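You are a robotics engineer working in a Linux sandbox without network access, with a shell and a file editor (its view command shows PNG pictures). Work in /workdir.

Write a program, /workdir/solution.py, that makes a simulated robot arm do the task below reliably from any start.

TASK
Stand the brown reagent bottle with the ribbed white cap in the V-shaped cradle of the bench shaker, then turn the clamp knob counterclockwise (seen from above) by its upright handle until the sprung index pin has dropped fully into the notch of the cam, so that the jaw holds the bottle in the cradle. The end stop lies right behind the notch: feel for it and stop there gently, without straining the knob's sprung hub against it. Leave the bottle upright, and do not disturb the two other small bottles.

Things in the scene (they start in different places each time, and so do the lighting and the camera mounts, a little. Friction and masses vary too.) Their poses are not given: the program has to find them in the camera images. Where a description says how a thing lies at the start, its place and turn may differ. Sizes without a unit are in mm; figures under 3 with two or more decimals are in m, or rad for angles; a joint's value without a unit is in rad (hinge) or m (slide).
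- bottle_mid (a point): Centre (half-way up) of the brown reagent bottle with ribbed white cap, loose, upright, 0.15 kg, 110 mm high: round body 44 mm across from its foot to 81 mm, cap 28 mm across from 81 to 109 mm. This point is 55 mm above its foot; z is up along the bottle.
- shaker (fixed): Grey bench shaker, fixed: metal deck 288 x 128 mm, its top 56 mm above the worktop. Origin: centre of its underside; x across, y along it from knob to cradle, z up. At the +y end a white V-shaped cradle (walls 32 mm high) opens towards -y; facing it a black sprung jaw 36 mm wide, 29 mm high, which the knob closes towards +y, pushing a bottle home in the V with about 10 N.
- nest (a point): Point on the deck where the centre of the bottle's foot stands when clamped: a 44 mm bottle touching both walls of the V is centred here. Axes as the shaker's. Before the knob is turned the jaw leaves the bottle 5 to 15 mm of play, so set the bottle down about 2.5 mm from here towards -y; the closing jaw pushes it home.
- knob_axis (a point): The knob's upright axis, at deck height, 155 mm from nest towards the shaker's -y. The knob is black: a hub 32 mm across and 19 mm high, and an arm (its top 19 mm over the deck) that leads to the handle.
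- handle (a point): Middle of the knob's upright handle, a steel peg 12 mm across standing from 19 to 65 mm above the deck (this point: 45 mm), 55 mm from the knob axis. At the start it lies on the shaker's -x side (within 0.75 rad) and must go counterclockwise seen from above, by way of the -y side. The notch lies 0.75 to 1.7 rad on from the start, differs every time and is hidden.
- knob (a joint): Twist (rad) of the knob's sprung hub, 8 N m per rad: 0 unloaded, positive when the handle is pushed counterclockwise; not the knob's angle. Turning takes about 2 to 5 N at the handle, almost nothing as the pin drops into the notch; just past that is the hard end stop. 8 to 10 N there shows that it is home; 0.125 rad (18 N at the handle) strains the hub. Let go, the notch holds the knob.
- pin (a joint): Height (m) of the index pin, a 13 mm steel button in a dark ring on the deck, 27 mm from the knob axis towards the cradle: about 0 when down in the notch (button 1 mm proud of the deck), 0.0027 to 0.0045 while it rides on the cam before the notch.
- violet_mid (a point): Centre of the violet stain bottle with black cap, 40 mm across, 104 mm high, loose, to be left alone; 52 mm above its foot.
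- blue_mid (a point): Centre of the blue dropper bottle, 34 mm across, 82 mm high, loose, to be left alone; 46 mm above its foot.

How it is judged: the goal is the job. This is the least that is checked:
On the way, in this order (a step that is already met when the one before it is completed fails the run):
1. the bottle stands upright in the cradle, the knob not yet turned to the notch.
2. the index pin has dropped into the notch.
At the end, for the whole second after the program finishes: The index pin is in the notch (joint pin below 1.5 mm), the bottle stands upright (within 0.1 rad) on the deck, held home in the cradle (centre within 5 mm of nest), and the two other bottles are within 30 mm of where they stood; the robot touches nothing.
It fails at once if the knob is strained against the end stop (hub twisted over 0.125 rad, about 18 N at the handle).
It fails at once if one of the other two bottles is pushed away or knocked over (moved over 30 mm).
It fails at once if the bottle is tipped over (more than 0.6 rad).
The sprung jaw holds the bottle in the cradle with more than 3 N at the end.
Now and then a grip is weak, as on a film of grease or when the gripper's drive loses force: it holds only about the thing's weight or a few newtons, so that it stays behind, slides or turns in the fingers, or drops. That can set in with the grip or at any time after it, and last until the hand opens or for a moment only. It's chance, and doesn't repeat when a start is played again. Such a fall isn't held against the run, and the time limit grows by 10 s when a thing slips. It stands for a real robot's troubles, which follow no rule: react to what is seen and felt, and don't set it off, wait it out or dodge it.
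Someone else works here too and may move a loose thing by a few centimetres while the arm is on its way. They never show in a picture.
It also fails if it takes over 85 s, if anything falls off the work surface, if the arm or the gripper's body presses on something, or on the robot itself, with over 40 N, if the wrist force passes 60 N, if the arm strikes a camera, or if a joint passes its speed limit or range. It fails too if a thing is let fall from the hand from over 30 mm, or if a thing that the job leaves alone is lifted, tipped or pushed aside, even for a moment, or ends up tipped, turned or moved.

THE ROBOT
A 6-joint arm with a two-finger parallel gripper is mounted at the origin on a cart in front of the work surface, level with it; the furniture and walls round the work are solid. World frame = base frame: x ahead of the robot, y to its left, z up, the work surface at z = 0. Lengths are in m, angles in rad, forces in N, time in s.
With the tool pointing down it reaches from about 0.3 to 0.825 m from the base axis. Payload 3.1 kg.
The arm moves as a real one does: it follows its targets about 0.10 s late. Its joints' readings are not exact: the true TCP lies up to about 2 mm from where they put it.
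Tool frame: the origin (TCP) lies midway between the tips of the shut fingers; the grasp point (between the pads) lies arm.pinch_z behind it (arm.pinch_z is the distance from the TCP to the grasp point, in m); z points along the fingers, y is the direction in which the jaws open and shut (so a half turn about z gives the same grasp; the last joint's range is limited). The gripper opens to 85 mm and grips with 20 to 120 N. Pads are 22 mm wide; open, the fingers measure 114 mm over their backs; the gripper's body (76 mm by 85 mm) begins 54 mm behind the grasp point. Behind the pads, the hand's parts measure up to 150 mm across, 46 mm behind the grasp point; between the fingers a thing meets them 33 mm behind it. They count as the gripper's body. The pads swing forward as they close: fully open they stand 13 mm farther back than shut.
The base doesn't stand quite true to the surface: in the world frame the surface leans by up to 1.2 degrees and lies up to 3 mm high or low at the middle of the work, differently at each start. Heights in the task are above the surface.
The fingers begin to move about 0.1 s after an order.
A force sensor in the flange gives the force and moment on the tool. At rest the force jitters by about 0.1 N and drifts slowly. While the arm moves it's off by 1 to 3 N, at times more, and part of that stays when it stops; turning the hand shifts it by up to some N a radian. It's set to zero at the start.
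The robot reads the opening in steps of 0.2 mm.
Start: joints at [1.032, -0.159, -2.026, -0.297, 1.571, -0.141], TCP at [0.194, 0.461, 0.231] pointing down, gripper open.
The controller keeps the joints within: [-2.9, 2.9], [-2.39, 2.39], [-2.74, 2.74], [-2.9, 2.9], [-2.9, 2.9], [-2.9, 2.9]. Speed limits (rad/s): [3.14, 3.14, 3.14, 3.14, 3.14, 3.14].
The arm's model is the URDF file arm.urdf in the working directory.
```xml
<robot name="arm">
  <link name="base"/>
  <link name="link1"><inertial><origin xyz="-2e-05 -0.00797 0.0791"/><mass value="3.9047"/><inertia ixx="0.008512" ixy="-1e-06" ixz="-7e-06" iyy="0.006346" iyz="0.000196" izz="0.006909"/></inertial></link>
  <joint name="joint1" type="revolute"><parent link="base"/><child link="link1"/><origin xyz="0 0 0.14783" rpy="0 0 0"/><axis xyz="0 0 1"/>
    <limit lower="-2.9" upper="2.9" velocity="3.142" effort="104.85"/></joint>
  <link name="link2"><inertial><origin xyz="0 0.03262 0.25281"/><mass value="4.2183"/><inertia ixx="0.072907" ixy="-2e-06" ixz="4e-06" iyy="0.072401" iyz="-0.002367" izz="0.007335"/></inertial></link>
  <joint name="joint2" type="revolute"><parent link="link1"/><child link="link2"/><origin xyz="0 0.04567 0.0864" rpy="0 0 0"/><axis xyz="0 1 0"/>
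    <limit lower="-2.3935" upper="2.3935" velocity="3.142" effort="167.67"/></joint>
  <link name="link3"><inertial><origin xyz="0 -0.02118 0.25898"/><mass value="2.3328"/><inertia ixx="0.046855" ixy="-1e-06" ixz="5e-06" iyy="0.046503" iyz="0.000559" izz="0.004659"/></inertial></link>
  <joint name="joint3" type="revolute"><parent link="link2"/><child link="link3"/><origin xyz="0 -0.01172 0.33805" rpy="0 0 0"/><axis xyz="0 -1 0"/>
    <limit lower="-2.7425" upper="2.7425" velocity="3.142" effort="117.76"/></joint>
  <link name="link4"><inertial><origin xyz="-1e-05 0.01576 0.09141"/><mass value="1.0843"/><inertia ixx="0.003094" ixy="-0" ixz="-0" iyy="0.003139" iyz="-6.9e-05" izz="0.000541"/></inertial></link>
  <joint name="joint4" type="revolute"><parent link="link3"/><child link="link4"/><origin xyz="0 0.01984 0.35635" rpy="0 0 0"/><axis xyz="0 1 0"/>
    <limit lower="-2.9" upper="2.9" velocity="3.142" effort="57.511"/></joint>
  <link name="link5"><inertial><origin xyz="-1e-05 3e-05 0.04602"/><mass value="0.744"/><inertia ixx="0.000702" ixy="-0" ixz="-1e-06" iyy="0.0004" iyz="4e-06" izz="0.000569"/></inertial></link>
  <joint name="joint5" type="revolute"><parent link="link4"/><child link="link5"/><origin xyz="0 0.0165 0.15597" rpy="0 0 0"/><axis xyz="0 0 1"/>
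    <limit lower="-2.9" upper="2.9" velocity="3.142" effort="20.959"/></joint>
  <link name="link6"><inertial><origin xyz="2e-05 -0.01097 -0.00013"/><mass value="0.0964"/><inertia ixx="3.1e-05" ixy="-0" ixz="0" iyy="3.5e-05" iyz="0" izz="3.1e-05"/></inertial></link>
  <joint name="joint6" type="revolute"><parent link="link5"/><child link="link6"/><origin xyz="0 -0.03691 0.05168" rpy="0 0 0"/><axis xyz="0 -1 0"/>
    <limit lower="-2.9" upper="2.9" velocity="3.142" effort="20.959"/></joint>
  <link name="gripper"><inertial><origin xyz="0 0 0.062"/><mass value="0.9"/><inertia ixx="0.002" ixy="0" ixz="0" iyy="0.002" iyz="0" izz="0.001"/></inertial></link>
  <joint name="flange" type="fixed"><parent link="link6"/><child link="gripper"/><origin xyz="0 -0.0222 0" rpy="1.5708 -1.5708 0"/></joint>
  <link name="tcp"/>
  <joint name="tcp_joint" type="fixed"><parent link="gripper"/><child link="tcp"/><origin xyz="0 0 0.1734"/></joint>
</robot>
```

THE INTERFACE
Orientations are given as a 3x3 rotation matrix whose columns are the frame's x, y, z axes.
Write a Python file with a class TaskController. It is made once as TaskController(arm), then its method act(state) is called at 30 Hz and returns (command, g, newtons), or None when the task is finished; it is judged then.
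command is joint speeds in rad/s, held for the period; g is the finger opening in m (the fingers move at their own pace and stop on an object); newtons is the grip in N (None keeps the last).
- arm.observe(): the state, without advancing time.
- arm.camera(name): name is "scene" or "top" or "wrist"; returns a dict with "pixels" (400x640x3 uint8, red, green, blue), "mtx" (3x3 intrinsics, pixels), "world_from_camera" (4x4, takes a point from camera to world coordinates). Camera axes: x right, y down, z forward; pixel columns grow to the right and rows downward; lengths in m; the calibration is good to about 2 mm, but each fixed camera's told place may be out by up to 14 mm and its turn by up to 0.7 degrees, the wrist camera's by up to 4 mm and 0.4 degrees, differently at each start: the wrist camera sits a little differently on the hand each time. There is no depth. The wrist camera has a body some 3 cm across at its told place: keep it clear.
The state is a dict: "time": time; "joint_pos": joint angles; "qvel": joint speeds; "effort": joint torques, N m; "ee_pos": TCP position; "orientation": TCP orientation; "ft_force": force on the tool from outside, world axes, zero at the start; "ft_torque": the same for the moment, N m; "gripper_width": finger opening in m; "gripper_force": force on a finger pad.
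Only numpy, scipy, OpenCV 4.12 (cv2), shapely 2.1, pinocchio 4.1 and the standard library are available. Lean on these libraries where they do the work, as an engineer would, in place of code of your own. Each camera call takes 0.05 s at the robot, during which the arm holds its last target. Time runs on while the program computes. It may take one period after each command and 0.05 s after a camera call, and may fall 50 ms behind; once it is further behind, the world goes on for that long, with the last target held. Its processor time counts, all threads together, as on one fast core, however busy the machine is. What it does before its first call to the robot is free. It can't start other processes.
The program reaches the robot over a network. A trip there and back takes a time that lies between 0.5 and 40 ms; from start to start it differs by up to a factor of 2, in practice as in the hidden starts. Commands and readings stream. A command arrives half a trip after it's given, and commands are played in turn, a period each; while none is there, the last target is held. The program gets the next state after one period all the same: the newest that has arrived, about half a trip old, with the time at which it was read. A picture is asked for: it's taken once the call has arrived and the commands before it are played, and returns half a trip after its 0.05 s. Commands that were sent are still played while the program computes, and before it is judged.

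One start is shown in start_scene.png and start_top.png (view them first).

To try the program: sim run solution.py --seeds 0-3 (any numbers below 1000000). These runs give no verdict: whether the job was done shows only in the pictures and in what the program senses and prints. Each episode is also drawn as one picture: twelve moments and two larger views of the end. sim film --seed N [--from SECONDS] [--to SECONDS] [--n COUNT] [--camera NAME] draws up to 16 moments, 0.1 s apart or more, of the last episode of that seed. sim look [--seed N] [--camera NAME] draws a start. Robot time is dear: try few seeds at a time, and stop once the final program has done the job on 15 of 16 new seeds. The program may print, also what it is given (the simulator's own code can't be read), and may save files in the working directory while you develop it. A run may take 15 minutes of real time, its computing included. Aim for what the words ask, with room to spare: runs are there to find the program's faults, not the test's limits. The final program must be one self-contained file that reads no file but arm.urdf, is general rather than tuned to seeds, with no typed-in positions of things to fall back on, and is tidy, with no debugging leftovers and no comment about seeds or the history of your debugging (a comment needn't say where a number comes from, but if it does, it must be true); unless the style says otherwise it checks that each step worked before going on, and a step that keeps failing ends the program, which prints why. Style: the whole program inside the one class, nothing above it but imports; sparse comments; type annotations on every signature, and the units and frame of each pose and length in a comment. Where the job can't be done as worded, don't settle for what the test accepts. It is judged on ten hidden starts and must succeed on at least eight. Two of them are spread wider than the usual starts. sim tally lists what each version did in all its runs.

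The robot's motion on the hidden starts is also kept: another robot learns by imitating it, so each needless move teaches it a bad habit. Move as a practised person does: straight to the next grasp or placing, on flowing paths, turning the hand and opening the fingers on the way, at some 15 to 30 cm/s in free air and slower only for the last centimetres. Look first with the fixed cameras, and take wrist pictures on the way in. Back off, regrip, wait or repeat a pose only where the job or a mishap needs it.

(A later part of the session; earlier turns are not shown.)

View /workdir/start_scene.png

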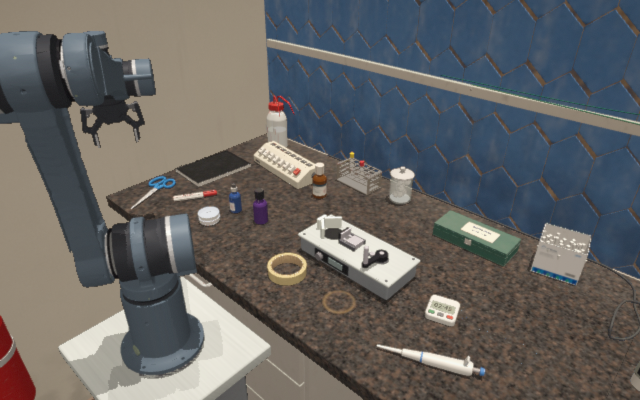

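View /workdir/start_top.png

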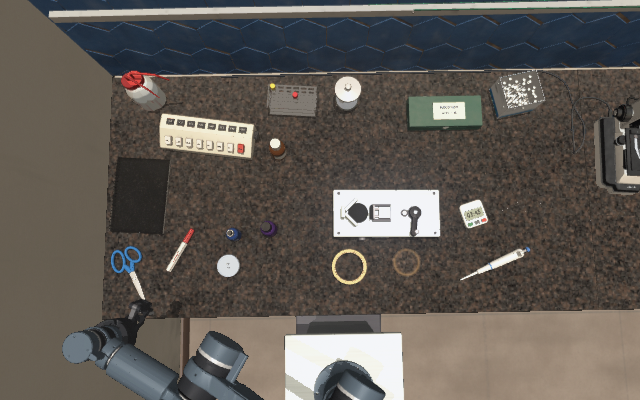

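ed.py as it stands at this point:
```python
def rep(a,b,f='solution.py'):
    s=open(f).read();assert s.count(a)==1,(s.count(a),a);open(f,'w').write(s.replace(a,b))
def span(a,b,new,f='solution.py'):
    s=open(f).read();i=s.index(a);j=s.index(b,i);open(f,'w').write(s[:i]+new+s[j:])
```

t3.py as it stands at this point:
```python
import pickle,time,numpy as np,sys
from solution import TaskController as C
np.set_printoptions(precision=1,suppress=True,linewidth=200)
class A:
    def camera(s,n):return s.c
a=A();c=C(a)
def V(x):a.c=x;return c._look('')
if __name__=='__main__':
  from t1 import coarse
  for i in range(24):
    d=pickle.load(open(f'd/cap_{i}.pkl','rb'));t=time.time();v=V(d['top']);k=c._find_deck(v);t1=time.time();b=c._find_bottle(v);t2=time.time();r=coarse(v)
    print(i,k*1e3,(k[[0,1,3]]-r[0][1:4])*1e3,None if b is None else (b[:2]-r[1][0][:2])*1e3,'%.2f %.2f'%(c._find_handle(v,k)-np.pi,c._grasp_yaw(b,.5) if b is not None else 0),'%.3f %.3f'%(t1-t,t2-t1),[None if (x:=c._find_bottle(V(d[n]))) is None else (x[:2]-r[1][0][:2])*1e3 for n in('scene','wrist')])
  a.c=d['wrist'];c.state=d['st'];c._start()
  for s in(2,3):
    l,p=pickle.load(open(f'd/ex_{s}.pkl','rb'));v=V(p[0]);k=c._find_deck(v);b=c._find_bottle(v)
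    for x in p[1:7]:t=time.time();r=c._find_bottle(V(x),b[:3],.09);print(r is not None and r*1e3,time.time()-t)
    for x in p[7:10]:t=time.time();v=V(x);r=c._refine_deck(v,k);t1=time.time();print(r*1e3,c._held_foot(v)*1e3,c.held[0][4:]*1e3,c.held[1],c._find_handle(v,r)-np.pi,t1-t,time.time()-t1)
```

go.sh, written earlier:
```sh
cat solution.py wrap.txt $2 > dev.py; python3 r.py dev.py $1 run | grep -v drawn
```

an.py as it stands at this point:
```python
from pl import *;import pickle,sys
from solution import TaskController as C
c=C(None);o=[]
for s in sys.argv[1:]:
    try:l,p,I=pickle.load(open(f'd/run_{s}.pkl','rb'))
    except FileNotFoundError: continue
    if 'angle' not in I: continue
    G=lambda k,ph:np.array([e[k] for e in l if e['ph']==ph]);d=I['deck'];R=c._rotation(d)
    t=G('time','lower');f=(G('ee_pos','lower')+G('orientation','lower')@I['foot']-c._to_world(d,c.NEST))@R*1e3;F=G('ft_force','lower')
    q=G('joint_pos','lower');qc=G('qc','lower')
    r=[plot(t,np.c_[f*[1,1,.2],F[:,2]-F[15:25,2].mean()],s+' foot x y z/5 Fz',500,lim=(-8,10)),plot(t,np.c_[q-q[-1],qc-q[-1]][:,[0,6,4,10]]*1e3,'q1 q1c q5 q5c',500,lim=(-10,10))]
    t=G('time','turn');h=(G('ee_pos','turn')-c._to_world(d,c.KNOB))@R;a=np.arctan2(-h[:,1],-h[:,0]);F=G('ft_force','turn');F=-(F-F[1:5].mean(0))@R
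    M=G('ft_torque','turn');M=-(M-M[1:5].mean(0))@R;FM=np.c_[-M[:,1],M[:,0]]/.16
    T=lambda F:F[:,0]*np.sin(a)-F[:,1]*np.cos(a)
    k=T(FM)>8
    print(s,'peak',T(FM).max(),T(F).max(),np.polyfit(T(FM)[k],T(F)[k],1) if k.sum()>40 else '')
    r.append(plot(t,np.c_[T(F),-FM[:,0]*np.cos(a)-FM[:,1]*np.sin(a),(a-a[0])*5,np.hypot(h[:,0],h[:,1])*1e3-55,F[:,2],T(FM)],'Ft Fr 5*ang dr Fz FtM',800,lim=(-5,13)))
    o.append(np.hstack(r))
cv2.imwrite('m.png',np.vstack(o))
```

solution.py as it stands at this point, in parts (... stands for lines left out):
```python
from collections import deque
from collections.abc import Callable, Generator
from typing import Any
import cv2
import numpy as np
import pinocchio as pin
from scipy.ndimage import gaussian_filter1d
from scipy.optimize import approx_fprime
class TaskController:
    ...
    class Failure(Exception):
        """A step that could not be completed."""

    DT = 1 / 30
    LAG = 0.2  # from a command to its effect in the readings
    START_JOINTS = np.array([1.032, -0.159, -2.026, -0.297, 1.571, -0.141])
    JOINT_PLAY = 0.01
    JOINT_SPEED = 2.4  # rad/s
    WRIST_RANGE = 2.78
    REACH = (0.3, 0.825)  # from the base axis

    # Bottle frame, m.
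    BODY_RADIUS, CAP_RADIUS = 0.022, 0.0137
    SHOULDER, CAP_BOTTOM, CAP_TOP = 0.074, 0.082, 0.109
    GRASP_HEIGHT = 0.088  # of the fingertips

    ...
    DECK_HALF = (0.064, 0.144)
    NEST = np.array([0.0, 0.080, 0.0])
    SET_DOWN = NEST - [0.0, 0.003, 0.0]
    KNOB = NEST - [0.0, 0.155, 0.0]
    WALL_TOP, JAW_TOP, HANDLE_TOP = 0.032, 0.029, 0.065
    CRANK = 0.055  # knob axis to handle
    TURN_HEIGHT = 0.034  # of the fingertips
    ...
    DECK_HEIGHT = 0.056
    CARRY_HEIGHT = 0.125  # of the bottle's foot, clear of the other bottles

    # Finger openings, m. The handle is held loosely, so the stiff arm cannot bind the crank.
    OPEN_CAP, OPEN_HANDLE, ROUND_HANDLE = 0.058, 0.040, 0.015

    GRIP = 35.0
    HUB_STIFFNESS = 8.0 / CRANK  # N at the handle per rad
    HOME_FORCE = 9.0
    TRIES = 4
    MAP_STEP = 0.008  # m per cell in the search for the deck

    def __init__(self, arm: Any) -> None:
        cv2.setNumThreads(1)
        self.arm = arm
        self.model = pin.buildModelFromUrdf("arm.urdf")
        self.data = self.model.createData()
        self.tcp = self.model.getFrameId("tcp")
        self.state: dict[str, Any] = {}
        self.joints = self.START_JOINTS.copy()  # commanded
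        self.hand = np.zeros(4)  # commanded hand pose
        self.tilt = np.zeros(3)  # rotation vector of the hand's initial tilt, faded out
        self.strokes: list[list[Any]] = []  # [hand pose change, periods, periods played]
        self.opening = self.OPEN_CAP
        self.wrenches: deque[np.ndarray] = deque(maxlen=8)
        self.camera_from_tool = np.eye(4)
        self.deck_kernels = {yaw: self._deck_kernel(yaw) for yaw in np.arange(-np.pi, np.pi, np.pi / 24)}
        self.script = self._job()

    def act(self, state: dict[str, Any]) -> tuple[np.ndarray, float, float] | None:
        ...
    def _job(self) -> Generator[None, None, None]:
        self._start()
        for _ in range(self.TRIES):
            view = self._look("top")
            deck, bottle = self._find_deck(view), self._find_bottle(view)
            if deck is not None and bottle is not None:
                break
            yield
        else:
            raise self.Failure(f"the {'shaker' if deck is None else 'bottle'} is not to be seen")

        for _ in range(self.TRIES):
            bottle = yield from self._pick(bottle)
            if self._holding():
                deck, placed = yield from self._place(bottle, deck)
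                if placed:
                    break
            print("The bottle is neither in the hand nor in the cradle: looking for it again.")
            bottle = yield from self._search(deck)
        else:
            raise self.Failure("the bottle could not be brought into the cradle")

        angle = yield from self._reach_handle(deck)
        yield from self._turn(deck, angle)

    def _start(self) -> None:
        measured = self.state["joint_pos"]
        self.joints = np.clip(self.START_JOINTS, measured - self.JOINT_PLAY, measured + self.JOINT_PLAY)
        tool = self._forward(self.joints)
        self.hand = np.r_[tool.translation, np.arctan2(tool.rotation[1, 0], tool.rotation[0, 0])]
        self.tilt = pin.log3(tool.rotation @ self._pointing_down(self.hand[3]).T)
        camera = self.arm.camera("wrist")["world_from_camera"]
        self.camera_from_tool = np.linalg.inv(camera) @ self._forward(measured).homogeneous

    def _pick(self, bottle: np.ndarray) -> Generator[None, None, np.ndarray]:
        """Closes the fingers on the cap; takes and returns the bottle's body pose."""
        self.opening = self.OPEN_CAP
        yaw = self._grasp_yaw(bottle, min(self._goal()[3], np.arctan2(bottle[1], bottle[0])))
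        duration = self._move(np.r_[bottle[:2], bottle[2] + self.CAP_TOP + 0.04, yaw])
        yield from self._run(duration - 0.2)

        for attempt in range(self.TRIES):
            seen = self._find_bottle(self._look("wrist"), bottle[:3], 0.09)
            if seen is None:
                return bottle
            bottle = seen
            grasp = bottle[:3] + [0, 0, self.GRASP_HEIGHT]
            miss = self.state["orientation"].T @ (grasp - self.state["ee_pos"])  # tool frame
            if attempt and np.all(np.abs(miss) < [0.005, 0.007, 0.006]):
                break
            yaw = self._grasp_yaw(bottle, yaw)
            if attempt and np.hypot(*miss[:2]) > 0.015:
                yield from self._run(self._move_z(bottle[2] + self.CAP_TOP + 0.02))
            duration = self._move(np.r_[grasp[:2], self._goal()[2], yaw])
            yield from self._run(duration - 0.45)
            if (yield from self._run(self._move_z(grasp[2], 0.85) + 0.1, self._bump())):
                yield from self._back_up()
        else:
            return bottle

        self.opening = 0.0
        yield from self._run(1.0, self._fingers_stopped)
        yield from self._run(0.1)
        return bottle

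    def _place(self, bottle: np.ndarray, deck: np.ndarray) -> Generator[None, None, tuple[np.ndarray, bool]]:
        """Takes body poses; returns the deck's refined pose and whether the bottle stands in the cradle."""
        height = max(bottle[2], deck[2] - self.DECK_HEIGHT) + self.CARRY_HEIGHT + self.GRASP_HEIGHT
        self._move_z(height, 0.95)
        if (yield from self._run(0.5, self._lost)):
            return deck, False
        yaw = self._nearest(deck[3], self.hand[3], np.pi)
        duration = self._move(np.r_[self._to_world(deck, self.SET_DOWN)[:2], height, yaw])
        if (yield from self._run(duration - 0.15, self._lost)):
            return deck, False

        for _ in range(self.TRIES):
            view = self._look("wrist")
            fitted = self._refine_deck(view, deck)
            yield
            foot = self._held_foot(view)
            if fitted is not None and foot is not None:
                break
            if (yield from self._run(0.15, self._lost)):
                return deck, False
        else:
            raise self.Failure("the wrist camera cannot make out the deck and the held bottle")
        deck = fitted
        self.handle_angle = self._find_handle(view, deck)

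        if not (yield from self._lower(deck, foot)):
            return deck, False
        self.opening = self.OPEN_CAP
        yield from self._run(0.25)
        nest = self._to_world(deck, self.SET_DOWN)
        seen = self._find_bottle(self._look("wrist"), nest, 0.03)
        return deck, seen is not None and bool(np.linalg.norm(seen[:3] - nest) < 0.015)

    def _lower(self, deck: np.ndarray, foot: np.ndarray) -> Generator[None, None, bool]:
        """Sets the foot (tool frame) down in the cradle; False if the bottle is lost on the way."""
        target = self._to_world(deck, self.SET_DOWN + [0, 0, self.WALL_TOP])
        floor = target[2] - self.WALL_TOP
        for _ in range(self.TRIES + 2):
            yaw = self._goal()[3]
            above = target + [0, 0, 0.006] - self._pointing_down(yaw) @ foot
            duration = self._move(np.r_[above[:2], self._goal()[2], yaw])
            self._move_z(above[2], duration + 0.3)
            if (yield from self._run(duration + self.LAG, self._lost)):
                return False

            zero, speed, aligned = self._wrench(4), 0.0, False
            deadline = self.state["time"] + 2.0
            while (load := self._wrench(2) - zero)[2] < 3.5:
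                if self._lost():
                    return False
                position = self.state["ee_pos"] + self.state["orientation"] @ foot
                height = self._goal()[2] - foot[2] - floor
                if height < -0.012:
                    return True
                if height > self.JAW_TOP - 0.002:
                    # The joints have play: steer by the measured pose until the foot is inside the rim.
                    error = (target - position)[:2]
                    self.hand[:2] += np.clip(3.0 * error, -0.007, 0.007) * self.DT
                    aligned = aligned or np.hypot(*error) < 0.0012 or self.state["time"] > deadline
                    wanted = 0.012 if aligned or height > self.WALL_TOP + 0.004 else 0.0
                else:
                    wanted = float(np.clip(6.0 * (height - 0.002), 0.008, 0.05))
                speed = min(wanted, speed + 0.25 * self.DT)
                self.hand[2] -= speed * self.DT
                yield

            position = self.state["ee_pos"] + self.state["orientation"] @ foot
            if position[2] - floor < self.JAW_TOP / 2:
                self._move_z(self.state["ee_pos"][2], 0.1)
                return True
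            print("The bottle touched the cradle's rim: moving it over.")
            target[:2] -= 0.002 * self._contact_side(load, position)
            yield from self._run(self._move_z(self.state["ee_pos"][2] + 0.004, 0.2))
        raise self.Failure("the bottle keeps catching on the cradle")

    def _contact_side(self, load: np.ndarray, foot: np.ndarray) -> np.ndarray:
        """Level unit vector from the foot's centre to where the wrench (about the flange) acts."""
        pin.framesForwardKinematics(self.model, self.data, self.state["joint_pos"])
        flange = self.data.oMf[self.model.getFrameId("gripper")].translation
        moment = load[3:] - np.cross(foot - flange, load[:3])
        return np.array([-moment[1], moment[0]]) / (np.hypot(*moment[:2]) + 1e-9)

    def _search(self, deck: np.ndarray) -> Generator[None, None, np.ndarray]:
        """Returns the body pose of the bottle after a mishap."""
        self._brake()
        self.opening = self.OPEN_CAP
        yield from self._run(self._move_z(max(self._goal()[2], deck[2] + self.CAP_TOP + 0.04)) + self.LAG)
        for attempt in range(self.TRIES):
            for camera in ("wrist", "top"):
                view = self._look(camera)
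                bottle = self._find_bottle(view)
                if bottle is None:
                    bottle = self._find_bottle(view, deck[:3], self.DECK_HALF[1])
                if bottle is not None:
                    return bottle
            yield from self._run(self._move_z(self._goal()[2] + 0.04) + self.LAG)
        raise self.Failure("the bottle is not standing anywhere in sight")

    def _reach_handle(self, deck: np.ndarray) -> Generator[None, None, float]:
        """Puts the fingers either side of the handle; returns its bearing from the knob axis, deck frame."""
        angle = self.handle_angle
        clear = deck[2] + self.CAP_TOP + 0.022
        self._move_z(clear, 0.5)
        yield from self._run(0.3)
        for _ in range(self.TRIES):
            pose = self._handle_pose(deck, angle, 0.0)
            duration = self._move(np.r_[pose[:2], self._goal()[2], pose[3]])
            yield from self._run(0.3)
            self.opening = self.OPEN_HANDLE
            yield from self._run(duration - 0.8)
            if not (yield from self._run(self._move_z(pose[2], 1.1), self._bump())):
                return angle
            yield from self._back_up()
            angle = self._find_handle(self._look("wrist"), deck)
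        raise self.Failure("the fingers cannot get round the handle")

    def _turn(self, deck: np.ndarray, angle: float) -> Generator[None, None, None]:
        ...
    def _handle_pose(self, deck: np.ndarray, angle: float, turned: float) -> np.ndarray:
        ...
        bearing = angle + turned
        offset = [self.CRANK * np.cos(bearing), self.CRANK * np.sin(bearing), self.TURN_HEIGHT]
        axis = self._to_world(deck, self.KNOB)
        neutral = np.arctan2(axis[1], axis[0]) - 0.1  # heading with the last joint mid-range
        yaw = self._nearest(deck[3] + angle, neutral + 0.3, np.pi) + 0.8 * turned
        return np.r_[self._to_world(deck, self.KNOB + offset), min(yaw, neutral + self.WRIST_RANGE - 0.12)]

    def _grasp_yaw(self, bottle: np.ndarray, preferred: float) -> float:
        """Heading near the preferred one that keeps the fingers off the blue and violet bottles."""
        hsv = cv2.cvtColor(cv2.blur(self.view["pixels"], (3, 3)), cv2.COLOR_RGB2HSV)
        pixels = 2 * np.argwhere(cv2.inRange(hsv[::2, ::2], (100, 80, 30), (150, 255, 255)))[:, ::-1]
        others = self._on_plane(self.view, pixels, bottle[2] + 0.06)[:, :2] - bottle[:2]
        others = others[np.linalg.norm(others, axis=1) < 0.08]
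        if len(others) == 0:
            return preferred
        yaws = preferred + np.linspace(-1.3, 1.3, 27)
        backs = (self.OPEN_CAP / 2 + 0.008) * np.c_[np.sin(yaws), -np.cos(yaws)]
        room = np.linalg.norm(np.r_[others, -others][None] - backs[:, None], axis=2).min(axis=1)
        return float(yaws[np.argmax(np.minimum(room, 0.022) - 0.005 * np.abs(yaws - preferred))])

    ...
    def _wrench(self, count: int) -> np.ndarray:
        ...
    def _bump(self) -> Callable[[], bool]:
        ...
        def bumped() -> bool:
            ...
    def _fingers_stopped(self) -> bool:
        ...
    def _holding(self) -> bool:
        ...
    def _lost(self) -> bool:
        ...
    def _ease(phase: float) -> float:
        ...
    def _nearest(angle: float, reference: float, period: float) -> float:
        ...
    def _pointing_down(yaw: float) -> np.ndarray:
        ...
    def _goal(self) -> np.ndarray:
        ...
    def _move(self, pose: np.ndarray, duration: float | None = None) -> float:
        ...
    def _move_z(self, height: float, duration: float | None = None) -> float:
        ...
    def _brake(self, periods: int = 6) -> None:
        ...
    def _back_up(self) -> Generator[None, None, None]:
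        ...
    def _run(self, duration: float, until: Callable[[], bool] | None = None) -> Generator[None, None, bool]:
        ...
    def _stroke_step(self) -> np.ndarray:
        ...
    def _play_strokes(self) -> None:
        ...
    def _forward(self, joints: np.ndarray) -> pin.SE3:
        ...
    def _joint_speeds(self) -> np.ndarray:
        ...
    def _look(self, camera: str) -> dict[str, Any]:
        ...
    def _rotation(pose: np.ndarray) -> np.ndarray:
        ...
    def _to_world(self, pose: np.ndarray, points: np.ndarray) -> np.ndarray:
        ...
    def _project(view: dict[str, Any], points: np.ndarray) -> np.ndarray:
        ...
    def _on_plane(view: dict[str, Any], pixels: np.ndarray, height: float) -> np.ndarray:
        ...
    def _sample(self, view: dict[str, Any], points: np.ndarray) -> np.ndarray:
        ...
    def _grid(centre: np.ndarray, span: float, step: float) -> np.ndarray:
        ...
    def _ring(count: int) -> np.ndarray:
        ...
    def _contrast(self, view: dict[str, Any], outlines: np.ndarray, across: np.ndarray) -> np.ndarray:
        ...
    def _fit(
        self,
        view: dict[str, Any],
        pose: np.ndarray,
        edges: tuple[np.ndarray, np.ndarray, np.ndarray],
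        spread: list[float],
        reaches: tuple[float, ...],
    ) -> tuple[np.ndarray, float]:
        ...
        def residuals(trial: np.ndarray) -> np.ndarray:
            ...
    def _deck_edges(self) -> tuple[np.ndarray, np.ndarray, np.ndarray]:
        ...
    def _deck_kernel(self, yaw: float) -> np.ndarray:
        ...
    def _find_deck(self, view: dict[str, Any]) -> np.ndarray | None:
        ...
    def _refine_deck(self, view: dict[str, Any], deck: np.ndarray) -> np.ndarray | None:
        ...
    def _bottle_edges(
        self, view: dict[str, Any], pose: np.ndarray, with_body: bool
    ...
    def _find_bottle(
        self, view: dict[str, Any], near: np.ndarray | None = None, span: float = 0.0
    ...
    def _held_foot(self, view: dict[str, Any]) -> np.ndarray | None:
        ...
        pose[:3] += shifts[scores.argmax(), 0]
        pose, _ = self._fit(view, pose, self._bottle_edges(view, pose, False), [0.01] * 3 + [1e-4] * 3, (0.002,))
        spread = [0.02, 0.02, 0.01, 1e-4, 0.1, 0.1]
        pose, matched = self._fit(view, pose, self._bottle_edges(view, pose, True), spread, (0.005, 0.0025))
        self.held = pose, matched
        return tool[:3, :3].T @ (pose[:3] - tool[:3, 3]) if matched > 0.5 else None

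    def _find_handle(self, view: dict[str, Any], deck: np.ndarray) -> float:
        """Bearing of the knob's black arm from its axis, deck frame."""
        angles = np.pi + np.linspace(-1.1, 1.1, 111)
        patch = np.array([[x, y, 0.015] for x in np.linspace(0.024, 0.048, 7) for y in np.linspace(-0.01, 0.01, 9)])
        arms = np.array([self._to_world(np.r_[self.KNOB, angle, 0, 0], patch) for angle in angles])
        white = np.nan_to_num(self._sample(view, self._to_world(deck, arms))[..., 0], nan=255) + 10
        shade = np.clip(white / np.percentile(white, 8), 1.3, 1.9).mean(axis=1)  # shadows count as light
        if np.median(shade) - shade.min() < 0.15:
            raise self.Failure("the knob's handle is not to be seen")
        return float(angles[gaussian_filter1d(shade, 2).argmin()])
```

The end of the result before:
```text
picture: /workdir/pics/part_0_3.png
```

```bash
cd /workdir; python3 - <<'E'
from ed import *
span("        angle = yield from self._reach_handle(deck)","    def _start",'''        for attempt in range(self.TRIES):
            if attempt:
                print("The knob is not home: looking for its handle again.")
                yield from self._survey_knob(deck)
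            if (yield from self._reach_handle(deck)) and (yield from self._turn(deck, untouched=attempt == 0)):
                print("The bottle is in the cradle and the knob is home.")
                return
        raise self.Failure("the knob could not be turned to its end stop")

''')
span("    def _reach_handle","    def _grasp_yaw",'''    def _survey_knob(self, deck: np.ndarray) -> Generator[None, None, None]:
        yaw = self._nearest(deck[3], 0.0, np.pi)
        lookout = self._to_world(deck, self.KNOB) - self._pointing_down(yaw) @ [0.04, 0.0, 0.14]
        yield from self._run(self._move(np.r_[lookout, yaw]))
        self.handle_bearing = self._find_handle(self._look("wrist"), deck, 2.6)

    def _reach_handle(self, deck: np.ndarray) -> Generator[None, None, bool]:
        """Puts the fingers either side of the handle; False if they land on something."""
        self._move_z(max(self._goal()[2], deck[2] + self.CAP_TOP + 0.024), 0.5)
        yield from self._run(0.3)
        pose = self._handle_pose(deck, 0.0)
        duration = self._move(np.r_[pose[:2], self._goal()[2], pose[3]])
        yield from self._run(0.3)
        self.opening = self.OPEN_HANDLE
        yield from self._run(duration - 0.8)
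        if (yield from self._run(self._move_z(pose[2], 1.1) - 0.1, self._bump())):
            yield from self._back_up()
            return False
        return True

    def _turn(self, deck: np.ndarray, untouched: bool) -> Generator[None, None, bool]:
        """Turns the handle to the end stop and lets go; False if the stop was not found."""
        self.opening = self.ROUND_HANDLE
        yield from self._run(0.1)
        zero = self._wrench(4)
        free_run = 0.65 if untouched else 0.0  # rad known to lie before the notch
        turned, speed, held, notch = 0.0, 0.0, 0, -np.inf
        recent = deque([0.0], maxlen=round(self.LAG / self.DT))
        drag: list[float] = []
        deadline = self.state["time"] + 15.0
        while held < 3 and turned < (2.2 if drag else 0.6) and self.state["time"] < deadline:
            # The push is taken from the moment, which unlike the force does not drift as the hand turns.
            bearing = deck[3] + self.handle_bearing + recent[0]
            moment = (self._wrench(2) - zero)[3:5]
            push = -moment @ [np.cos(bearing), np.sin(bearing)] / self.SENSOR_LEVER
            if np.hypot(*moment) / self.SENSOR_LEVER > self.JAM_FORCE:
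                break
            if push > 1.2:
                drag.append(push)
            if turned > free_run and len(drag) > 10 and push < 0.5 * np.median(drag):
                notch = turned

            # Without the notch's dip just before it, a rise has to go higher to count as the stop.
            home = self.HOME_FORCE if turned - notch < 0.4 else self.HOME_FORCE + 2.5
            held = held + 1 if push > home else 0
            coming = push + self.CRANK_STIFFNESS * (turned - recent[0])
            wanted = min(0.3, (home + 1.2 - coming) / self.CRANK_STIFFNESS / 0.1)
            if push < self.HOME_FORCE:
                wanted = max(wanted, min(0.7, 4.0 * (free_run - turned)))
            speed = min(wanted, speed + 2.5 * self.DT)
            self.hand += self._handle_pose(deck, turned + speed * self.DT) - self._handle_pose(deck, turned)
            turned += speed * self.DT
            recent.append(turned)
            yield

        self.opening = self.OPEN_HANDLE
        yield from self._run(0.15)
        yield from self._run(self._move_z(deck[2] + self.HANDLE_TOP + 0.03) + self.LAG)
        return held >= 3 and turned > free_run

    def _handle_pose(self, deck: np.ndarray, turned: float) -> np.ndarray:
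        """Hand pose at the handle once it has turned on by an angle from where it was seen."""
        bearing = self.handle_bearing + turned
        offset = [self.CRANK * np.cos(bearing), self.CRANK * np.sin(bearing), self.TURN_HEIGHT]
        axis = self._to_world(deck, self.KNOB)
        neutral = np.arctan2(axis[1], axis[0]) - 0.12  # heading with the last joint mid-range
        yaw = self._nearest(deck[3] + self.handle_bearing, neutral + 0.3, np.pi) + 0.8 * turned
        return np.r_[self._to_world(deck, self.KNOB + offset), min(yaw, neutral + self.WRIST_TURN)]

''')
rep("    WRIST_RANGE = 2.78\n","    WRIST_TURN = 2.65\n    SENSOR_LEVER = 0.187  # from the wrist sensor's origin to the fingertips\n")
rep('''    HUB_STIFFNESS = 8.0 / CRANK  # N at the handle per rad
    HOME_FORCE = 9.0
''','''    CRANK_STIFFNESS = 95.0  # N at the handle per rad commanded: the hub and the arm in series
    HOME_FORCE, JAM_FORCE = 8.5, 16.0
''')
rep("self.handle_angle = self._find_handle(view, deck)","self.handle_bearing = self._find_handle(view, deck, 1.1)")
rep("        self.deck_kernels =","        self.handle_bearing = np.nan  # from the knob axis, deck frame\n        self.deck_kernels =")
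rep('''deck: np.ndarray) -> float:
        """Bearing of the knob's black arm from its axis, deck frame."""
        angles = np.pi + np.linspace(-1.1, 1.1, 111)''','''deck: np.ndarray, farthest: float) -> float:
        """Bearing (deck frame) of the knob's black arm, sought up to an angle past the deck's -x side."""
        angles = np.pi + np.arange(-1.1, farthest, 0.02)''')
span("            duration = self._move(np.r_[above[:2]","                speed = min(wanted, speed + 0.25",'''            self._move(np.r_[above[:2], self._goal()[2], yaw], 0.6)
            if (yield from self._run(self._move_z(above[2], 0.7), self._lost)):
                return False

            zero, speed, aligned = self._wrench(6), 0.0, 0
            deadline = self.state["time"] + 2.0
            while (load := self._wrench(2) - zero)[2] < 3.5:
                if self._lost():
                    return False
                position = self.state["ee_pos"] + self.state["orientation"] @ foot
                height = self.hand[2] - foot[2] - floor
                if height < -0.012:
                    return True
                # The joints have play: the foot enters only once the measured pose has settled over the cradle.
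                if aligned < 4:
                    aligned = aligned + 1 if np.hypot(*(target - position)[:2]) < 0.0012 else 0
                if aligned < 4 and self.state["time"] < deadline:
                    wanted = 3.0 * (height - self.WALL_TOP - 0.003)
                elif height > self.JAW_TOP - 0.002:
                    wanted = 0.018
                else:
                    wanted = float(np.clip(6.0 * (height - 0.002), 0.01, 0.05))
''')
rep('''(about the flange) acts."""
        pin.framesForwardKinematics(self.model, self.data, self.state["joint_pos"])
        flange = self.data.oMf[self.model.getFrameId("gripper")].translation
        moment = load[3:] - np.cross(foot - flange, load[:3])''','''(about the sensor) acts."""
        sensor = self.state["ee_pos"] - self.SENSOR_LEVER * self.state["orientation"][:, 2]
        moment = load[3:] - np.cross(foot - sensor, load[:3])''')
rep("def _turn(s,d,a):s.ph='turn';s.info.update(angle=a);s.P('turn %.2f'%(a-np.pi));return super()._turn(d,a)","def _turn(s,d,**k):s.ph='turn';a=s.handle_bearing;s.info.update(angle=a);s.P('turn %.2f'%(a-np.pi));return super()._turn(d,**k)",'wrap.txt')
E
cat > ver.txt <<'E'
    def _job(s):
        yield from super()._job()
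        s.P('done');s.ph='ver';d=s.info['deck']
        yield from s._run(s._move_z(d[2]+.135)-.2)
        yield from s._run(s._move(np.r_[s._to_world(d,np.array([-.015,.06,.135])),d[3]])+.2)
E
cat > fin.py <<'E'
from t3 import *;import cv2
o=[]
for s in sys.argv[1:]:
    try:l,p,I=pickle.load(open(f'd/run_{s}.pkl','rb'))
    except FileNotFoundError: continue
    if 'angle' not in I: continue
    r=[]
    for x in ([x for x in p if x['ph']=='place'][-1],p[-3]):
        v=V(x);d=c._refine_deck(v,I['deck'])
        if d is None:d=I['deck'];print('nodeck')
        Y,X=np.meshgrid(np.arange(-.034,-.062,-.0002),np.arange(.014,-.014+1e-9,-.0002))
        r.append(cv2.remap(v['pixels'],c._project(v,c._to_world(d,np.stack([X,Y,X*0],-1))).astype('f4'),None,2)[:140,:140,::-1])
    n=c._to_world(d,c.NEST);b=c._find_bottle(v,n,.02);print(s,b is not None and (b[:3]+[0,0,.1]-n)@c._rotation(d)*1e3-[0,0,100])
    r.append(v['pixels'][150:290,220:380,::-1]);im=np.hstack(r).copy();cv2.putText(im,s,(2,14),0,.5,(0,0,255));o.append(im)
while len(o)%3:o.append(o[0]*0)
cv2.imwrite('m2.png',np.vstack([np.hstack(o[i:i+3]) for i in range(0,len(o),3)]))
E
sed -i 's#/.16$#/.187#' an.py; sh go.sh 0-5 ver.txt; python3 an.py 0 1 2 3 4 5; python3 fin.py 0 1 2 3 4 5
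```

View /workdir/m.png

View /workdir/m2.png

```text
seed 0: ran (18.97 s, 0.07 s of it while the program computed)
  peaks (forces smoothed over 0.04 s; joint_speed as a share of its limit): {'wrist_N': 9.17, 'joint_speed': 0.64}
  printed:
    0.00 bottle [472.4 179.7  -0. ] 
    2.01 bottle [462.  176.2   5.7] 
    3.00 bottle [461.7 175.6   4.7] 
    5.37 deck [ 622.1  -78.1   55.1 -287.4   19.5    3.1] foot [-0.5 -1.2 88.7]
    7.83 down True [ 1.3 -3.6  2. ]
    8.10 bottle [644.2  -7.4  57.9] [ 1.1 -5.8  1.4]
    10.15 turn 0.50
    The bottle is in the cradle and the knob is home.
    15.38 done
seed 1: ran (19.87 s, 0.07 s of it while the program computed)
  peaks (forces smoothed over 0.04 s; joint_speed as a share of its limit): {'wrist_N': 9.96, 'joint_speed': 0.62}
  printed:
    0.00 bottle [539.  398.2  -0. ] 
    1.77 bottle [546.8 383.8  -2.7] 
    2.76 bottle [546.8 383.5  -2.8] 
    5.20 deck [635.7   6.3  50.1 225.7  -3.1  14.8] foot [-2.2 -1.6 86.8]
    7.47 down True [ 1.  -3.2  3.5]
    7.73 bottle [621.7  81.9  52.2] [ 3.3 -3.2  2.2]
    9.65 turn -0.24
    The bottle is in the cradle and the knob is home.
    16.62 done
seed 2: ran (19.35 s, 0.06 s of it while the program computed)
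  peaks (forces smoothed over 0.04 s; joint_speed as a share of its limit): {'wrist_N': 11.61, 'joint_speed': 0.66}; upsets: ['reagent_amber was moved 19 mm at 1.4 s']
  printed:
    0.00 bottle [508.4 265.8  -0. ] 
    1.86 bottle [511.8 249.6   2.8] 
    2.84 bottle [510.6 249.1   0.4] 
    5.12 deck [ 491.5  -57.7   51.3 -249.9   10.5    1. ] foot [-0.6  0.3 90. ]
    7.45 down True [ 0.8 -3.3  1.8]
    7.72 bottle [510.9  16.2  53.3] [ 0.5 -3.6  1.3]
    9.73 turn 0.22
    The bottle is in the cradle and the knob is home.
    15.87 done
seed 3: ran (22.1 s, 0.07 s of it while the program computed)
  peaks (forces smoothed over 0.04 s; joint_speed as a share of its limit): {'wrist_N': 11.39, 'joint_speed': 0.59}; upsets: ['reagent_amber was moved 25 mm at 1.2 s']
  printed:
    0.00 bottle [515.8 221.7  -0. ] 
    2.01 bottle [504.9 253.5   2.2] 
    3.06 bottle [504.5 253.4   0.1] 
    5.83 deck [ 610.5 -166.3   52.7   21.9   11.7  -13.7] foot [ 0.2 -1.3 90.3]
    8.63 down True [ 0.4 -3.7  2.5]
    8.90 bottle [608.5 -91.9  56.1] [-0.3 -5.5  2.6]
    10.78 turn -0.44
    The bottle is in the cradle and the knob is home.
    18.88 done
seed 4: ran (23.12 s, 0.07 s of it while the program computed)
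  peaks (forces smoothed over 0.04 s; joint_speed as a share of its limit): {'wrist_N': 11.46, 'joint_speed': 0.64}
  printed:
    0.00 bottle [533.6 265.1  -0. ] 
    1.97 bottle None 
    The bottle is neither in the hand nor in the cradle: looking for it again.
    1.97 search
    2.88 bottle [530.8 258.2 -39.9] 
    3.61 bottle [524.2 256.  -46.1] 
    4.59 bottle None 
    The bottle is neither in the hand nor in the cradle: looking for it again.
    4.59 search
    5.97 bottle [535.2 260.8 -30.9] 
    6.66 bottle [544.  263.5  -3.3] 
    7.64 bottle [544.  263.2  -3.4] 
    9.81 deck [ 603.9    0.1   51.5 -249.9   -1.4   15. ] foot [-1.7 -0.2 87.7]
    12.31 down True [ 1.2 -2.9  1.7]
    12.57 bottle [625.7  74.8  51.8] [ 2.6 -2.3  0.7]
    14.56 turn 0.02
    The bottle is in the cradle and the knob is home.
    19.89 done
seed 5: ran (20.55 s, 0.06 s of it while the program computed)
  peaks (forces smoothed over 0.04 s; joint_speed as a share of its limit): {'wrist_N': 9.6, 'joint_speed': 0.59}
  printed:
    0.00 bottle [596.  337.4  -0. ] 
    2.09 bottle [599.2 340.6   1.8] 
    3.08 bottle [599.  340.3   1. ] 
    5.75 deck [ 576.2  -86.9   47.7 -143.9   13.3    2.2] foot [-0.2 -1.2 88.7]
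    8.02 down True [ 0.9 -3.5  2.7]
    8.28 bottle [587.5 -13.4  50.4] [ 0.7 -5.6  1.8]
    10.17 turn -0.48
    The bottle is in the cradle and the knob is home.
    17.33 done
6 run
0 peak 9.174923734419961 13.579235256850772 
1 peak 9.307526690973337 6.3337201072153215 
2 peak 9.257952544301318 9.494639653823251 
3 peak 9.200201500394137 9.577671948999187 
4 peak 9.268756243240253 8.697682547603772 
5 peak 9.25534608590328 11.30284182517848 
0 False
1 [0.5 0.1 2.5]
2 False
3 False
4 False
5 False
```

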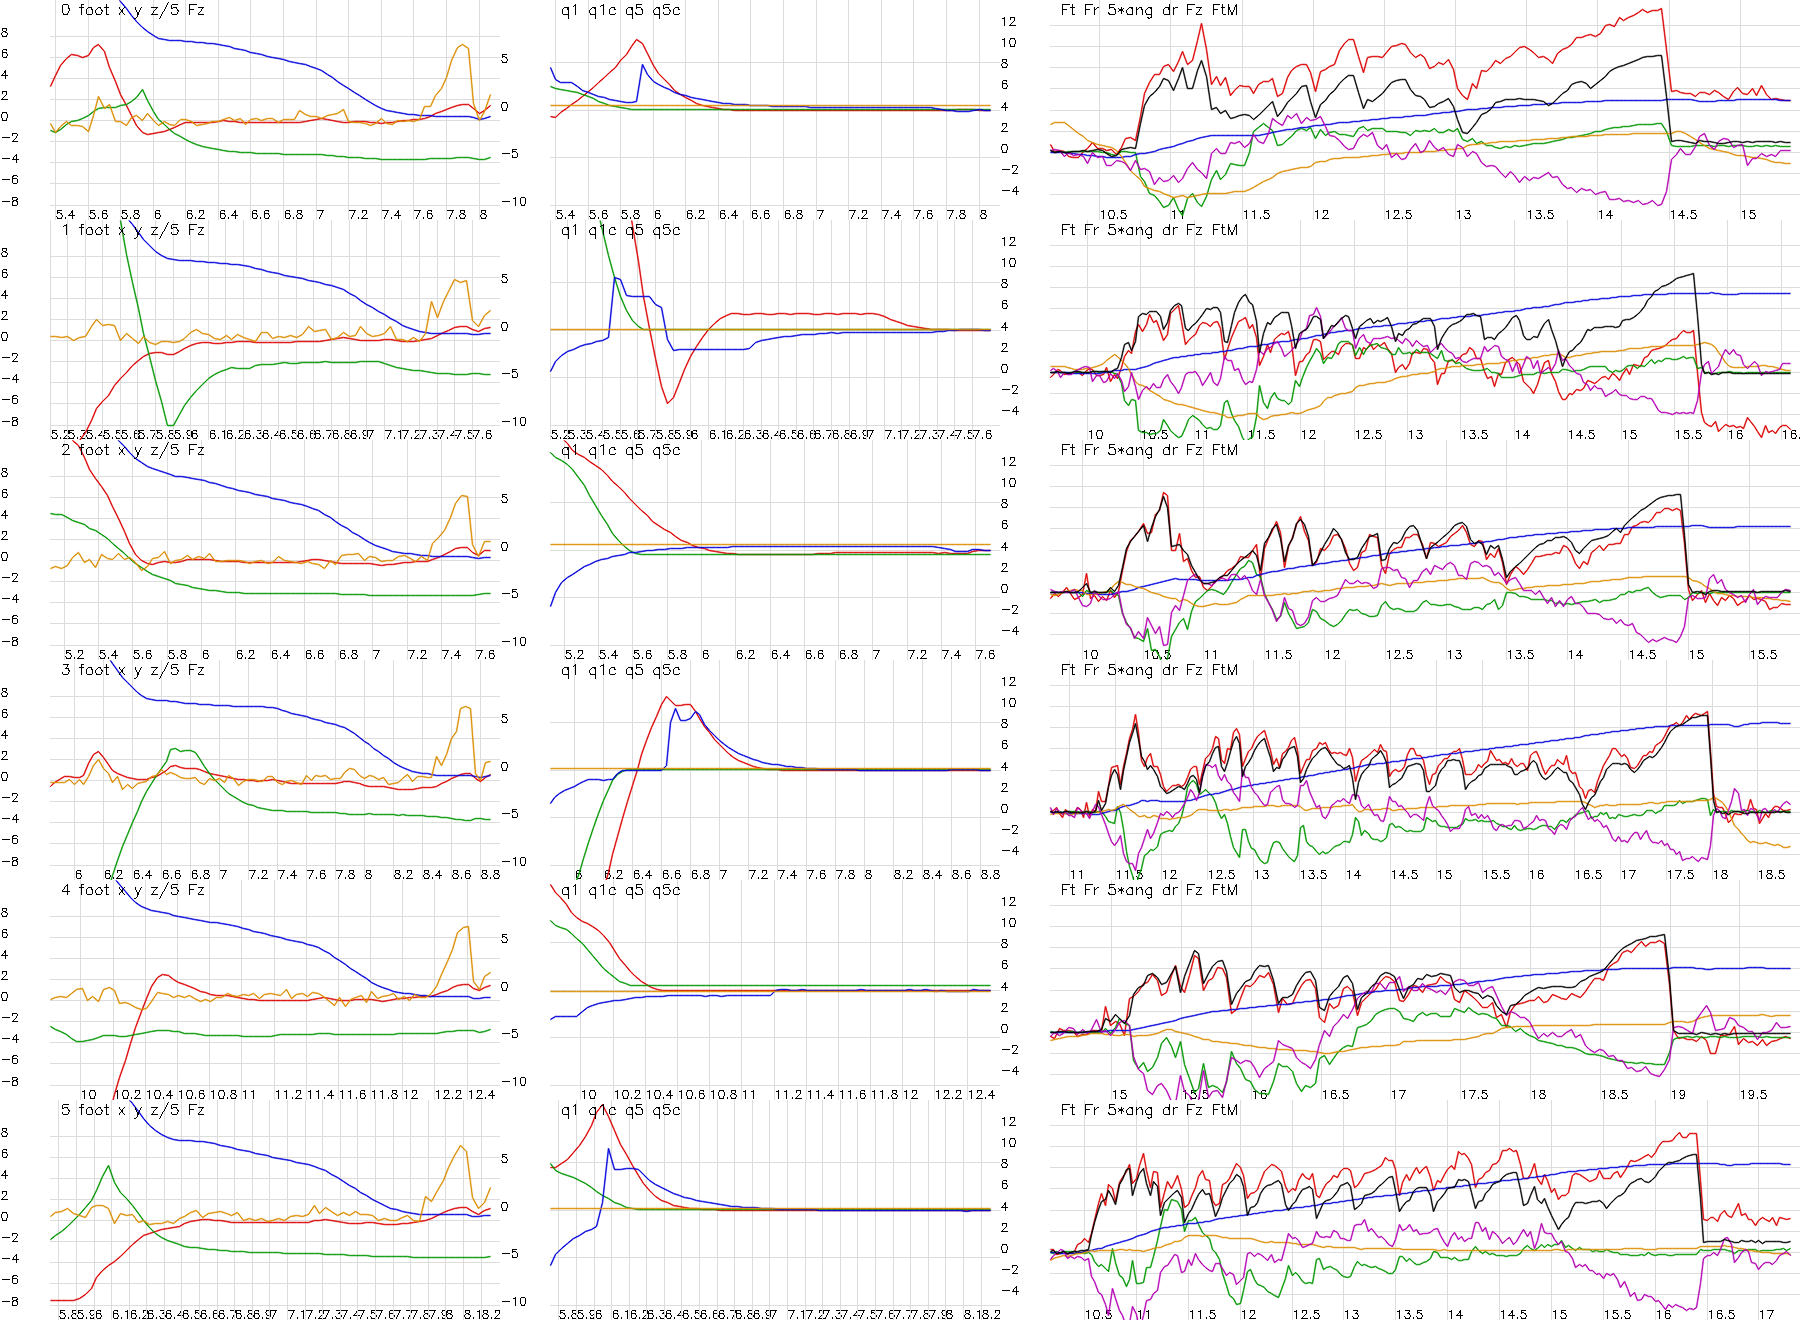

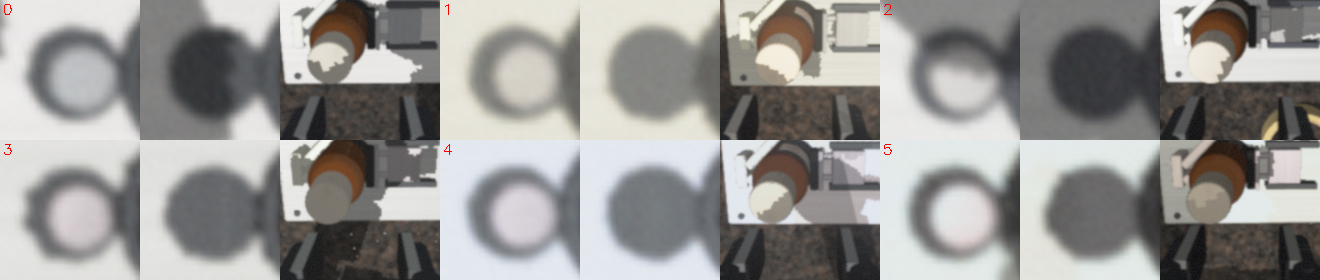

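```bash
cd /workdir; python3 -c "
import cv2,numpy as np,pickle
l,p,I=pickle.load(open('d/run_4.pkl','rb'));a=[cv2.resize(c['pixels'][120:330,220:430,::-1],None,fx=2,fy=2) for c in p[1:9]]
cv2.imwrite('m.png',np.vstack([np.hstack(a[i:i+4]) for i in (0,4)]))"
```

View /workdir/m.png

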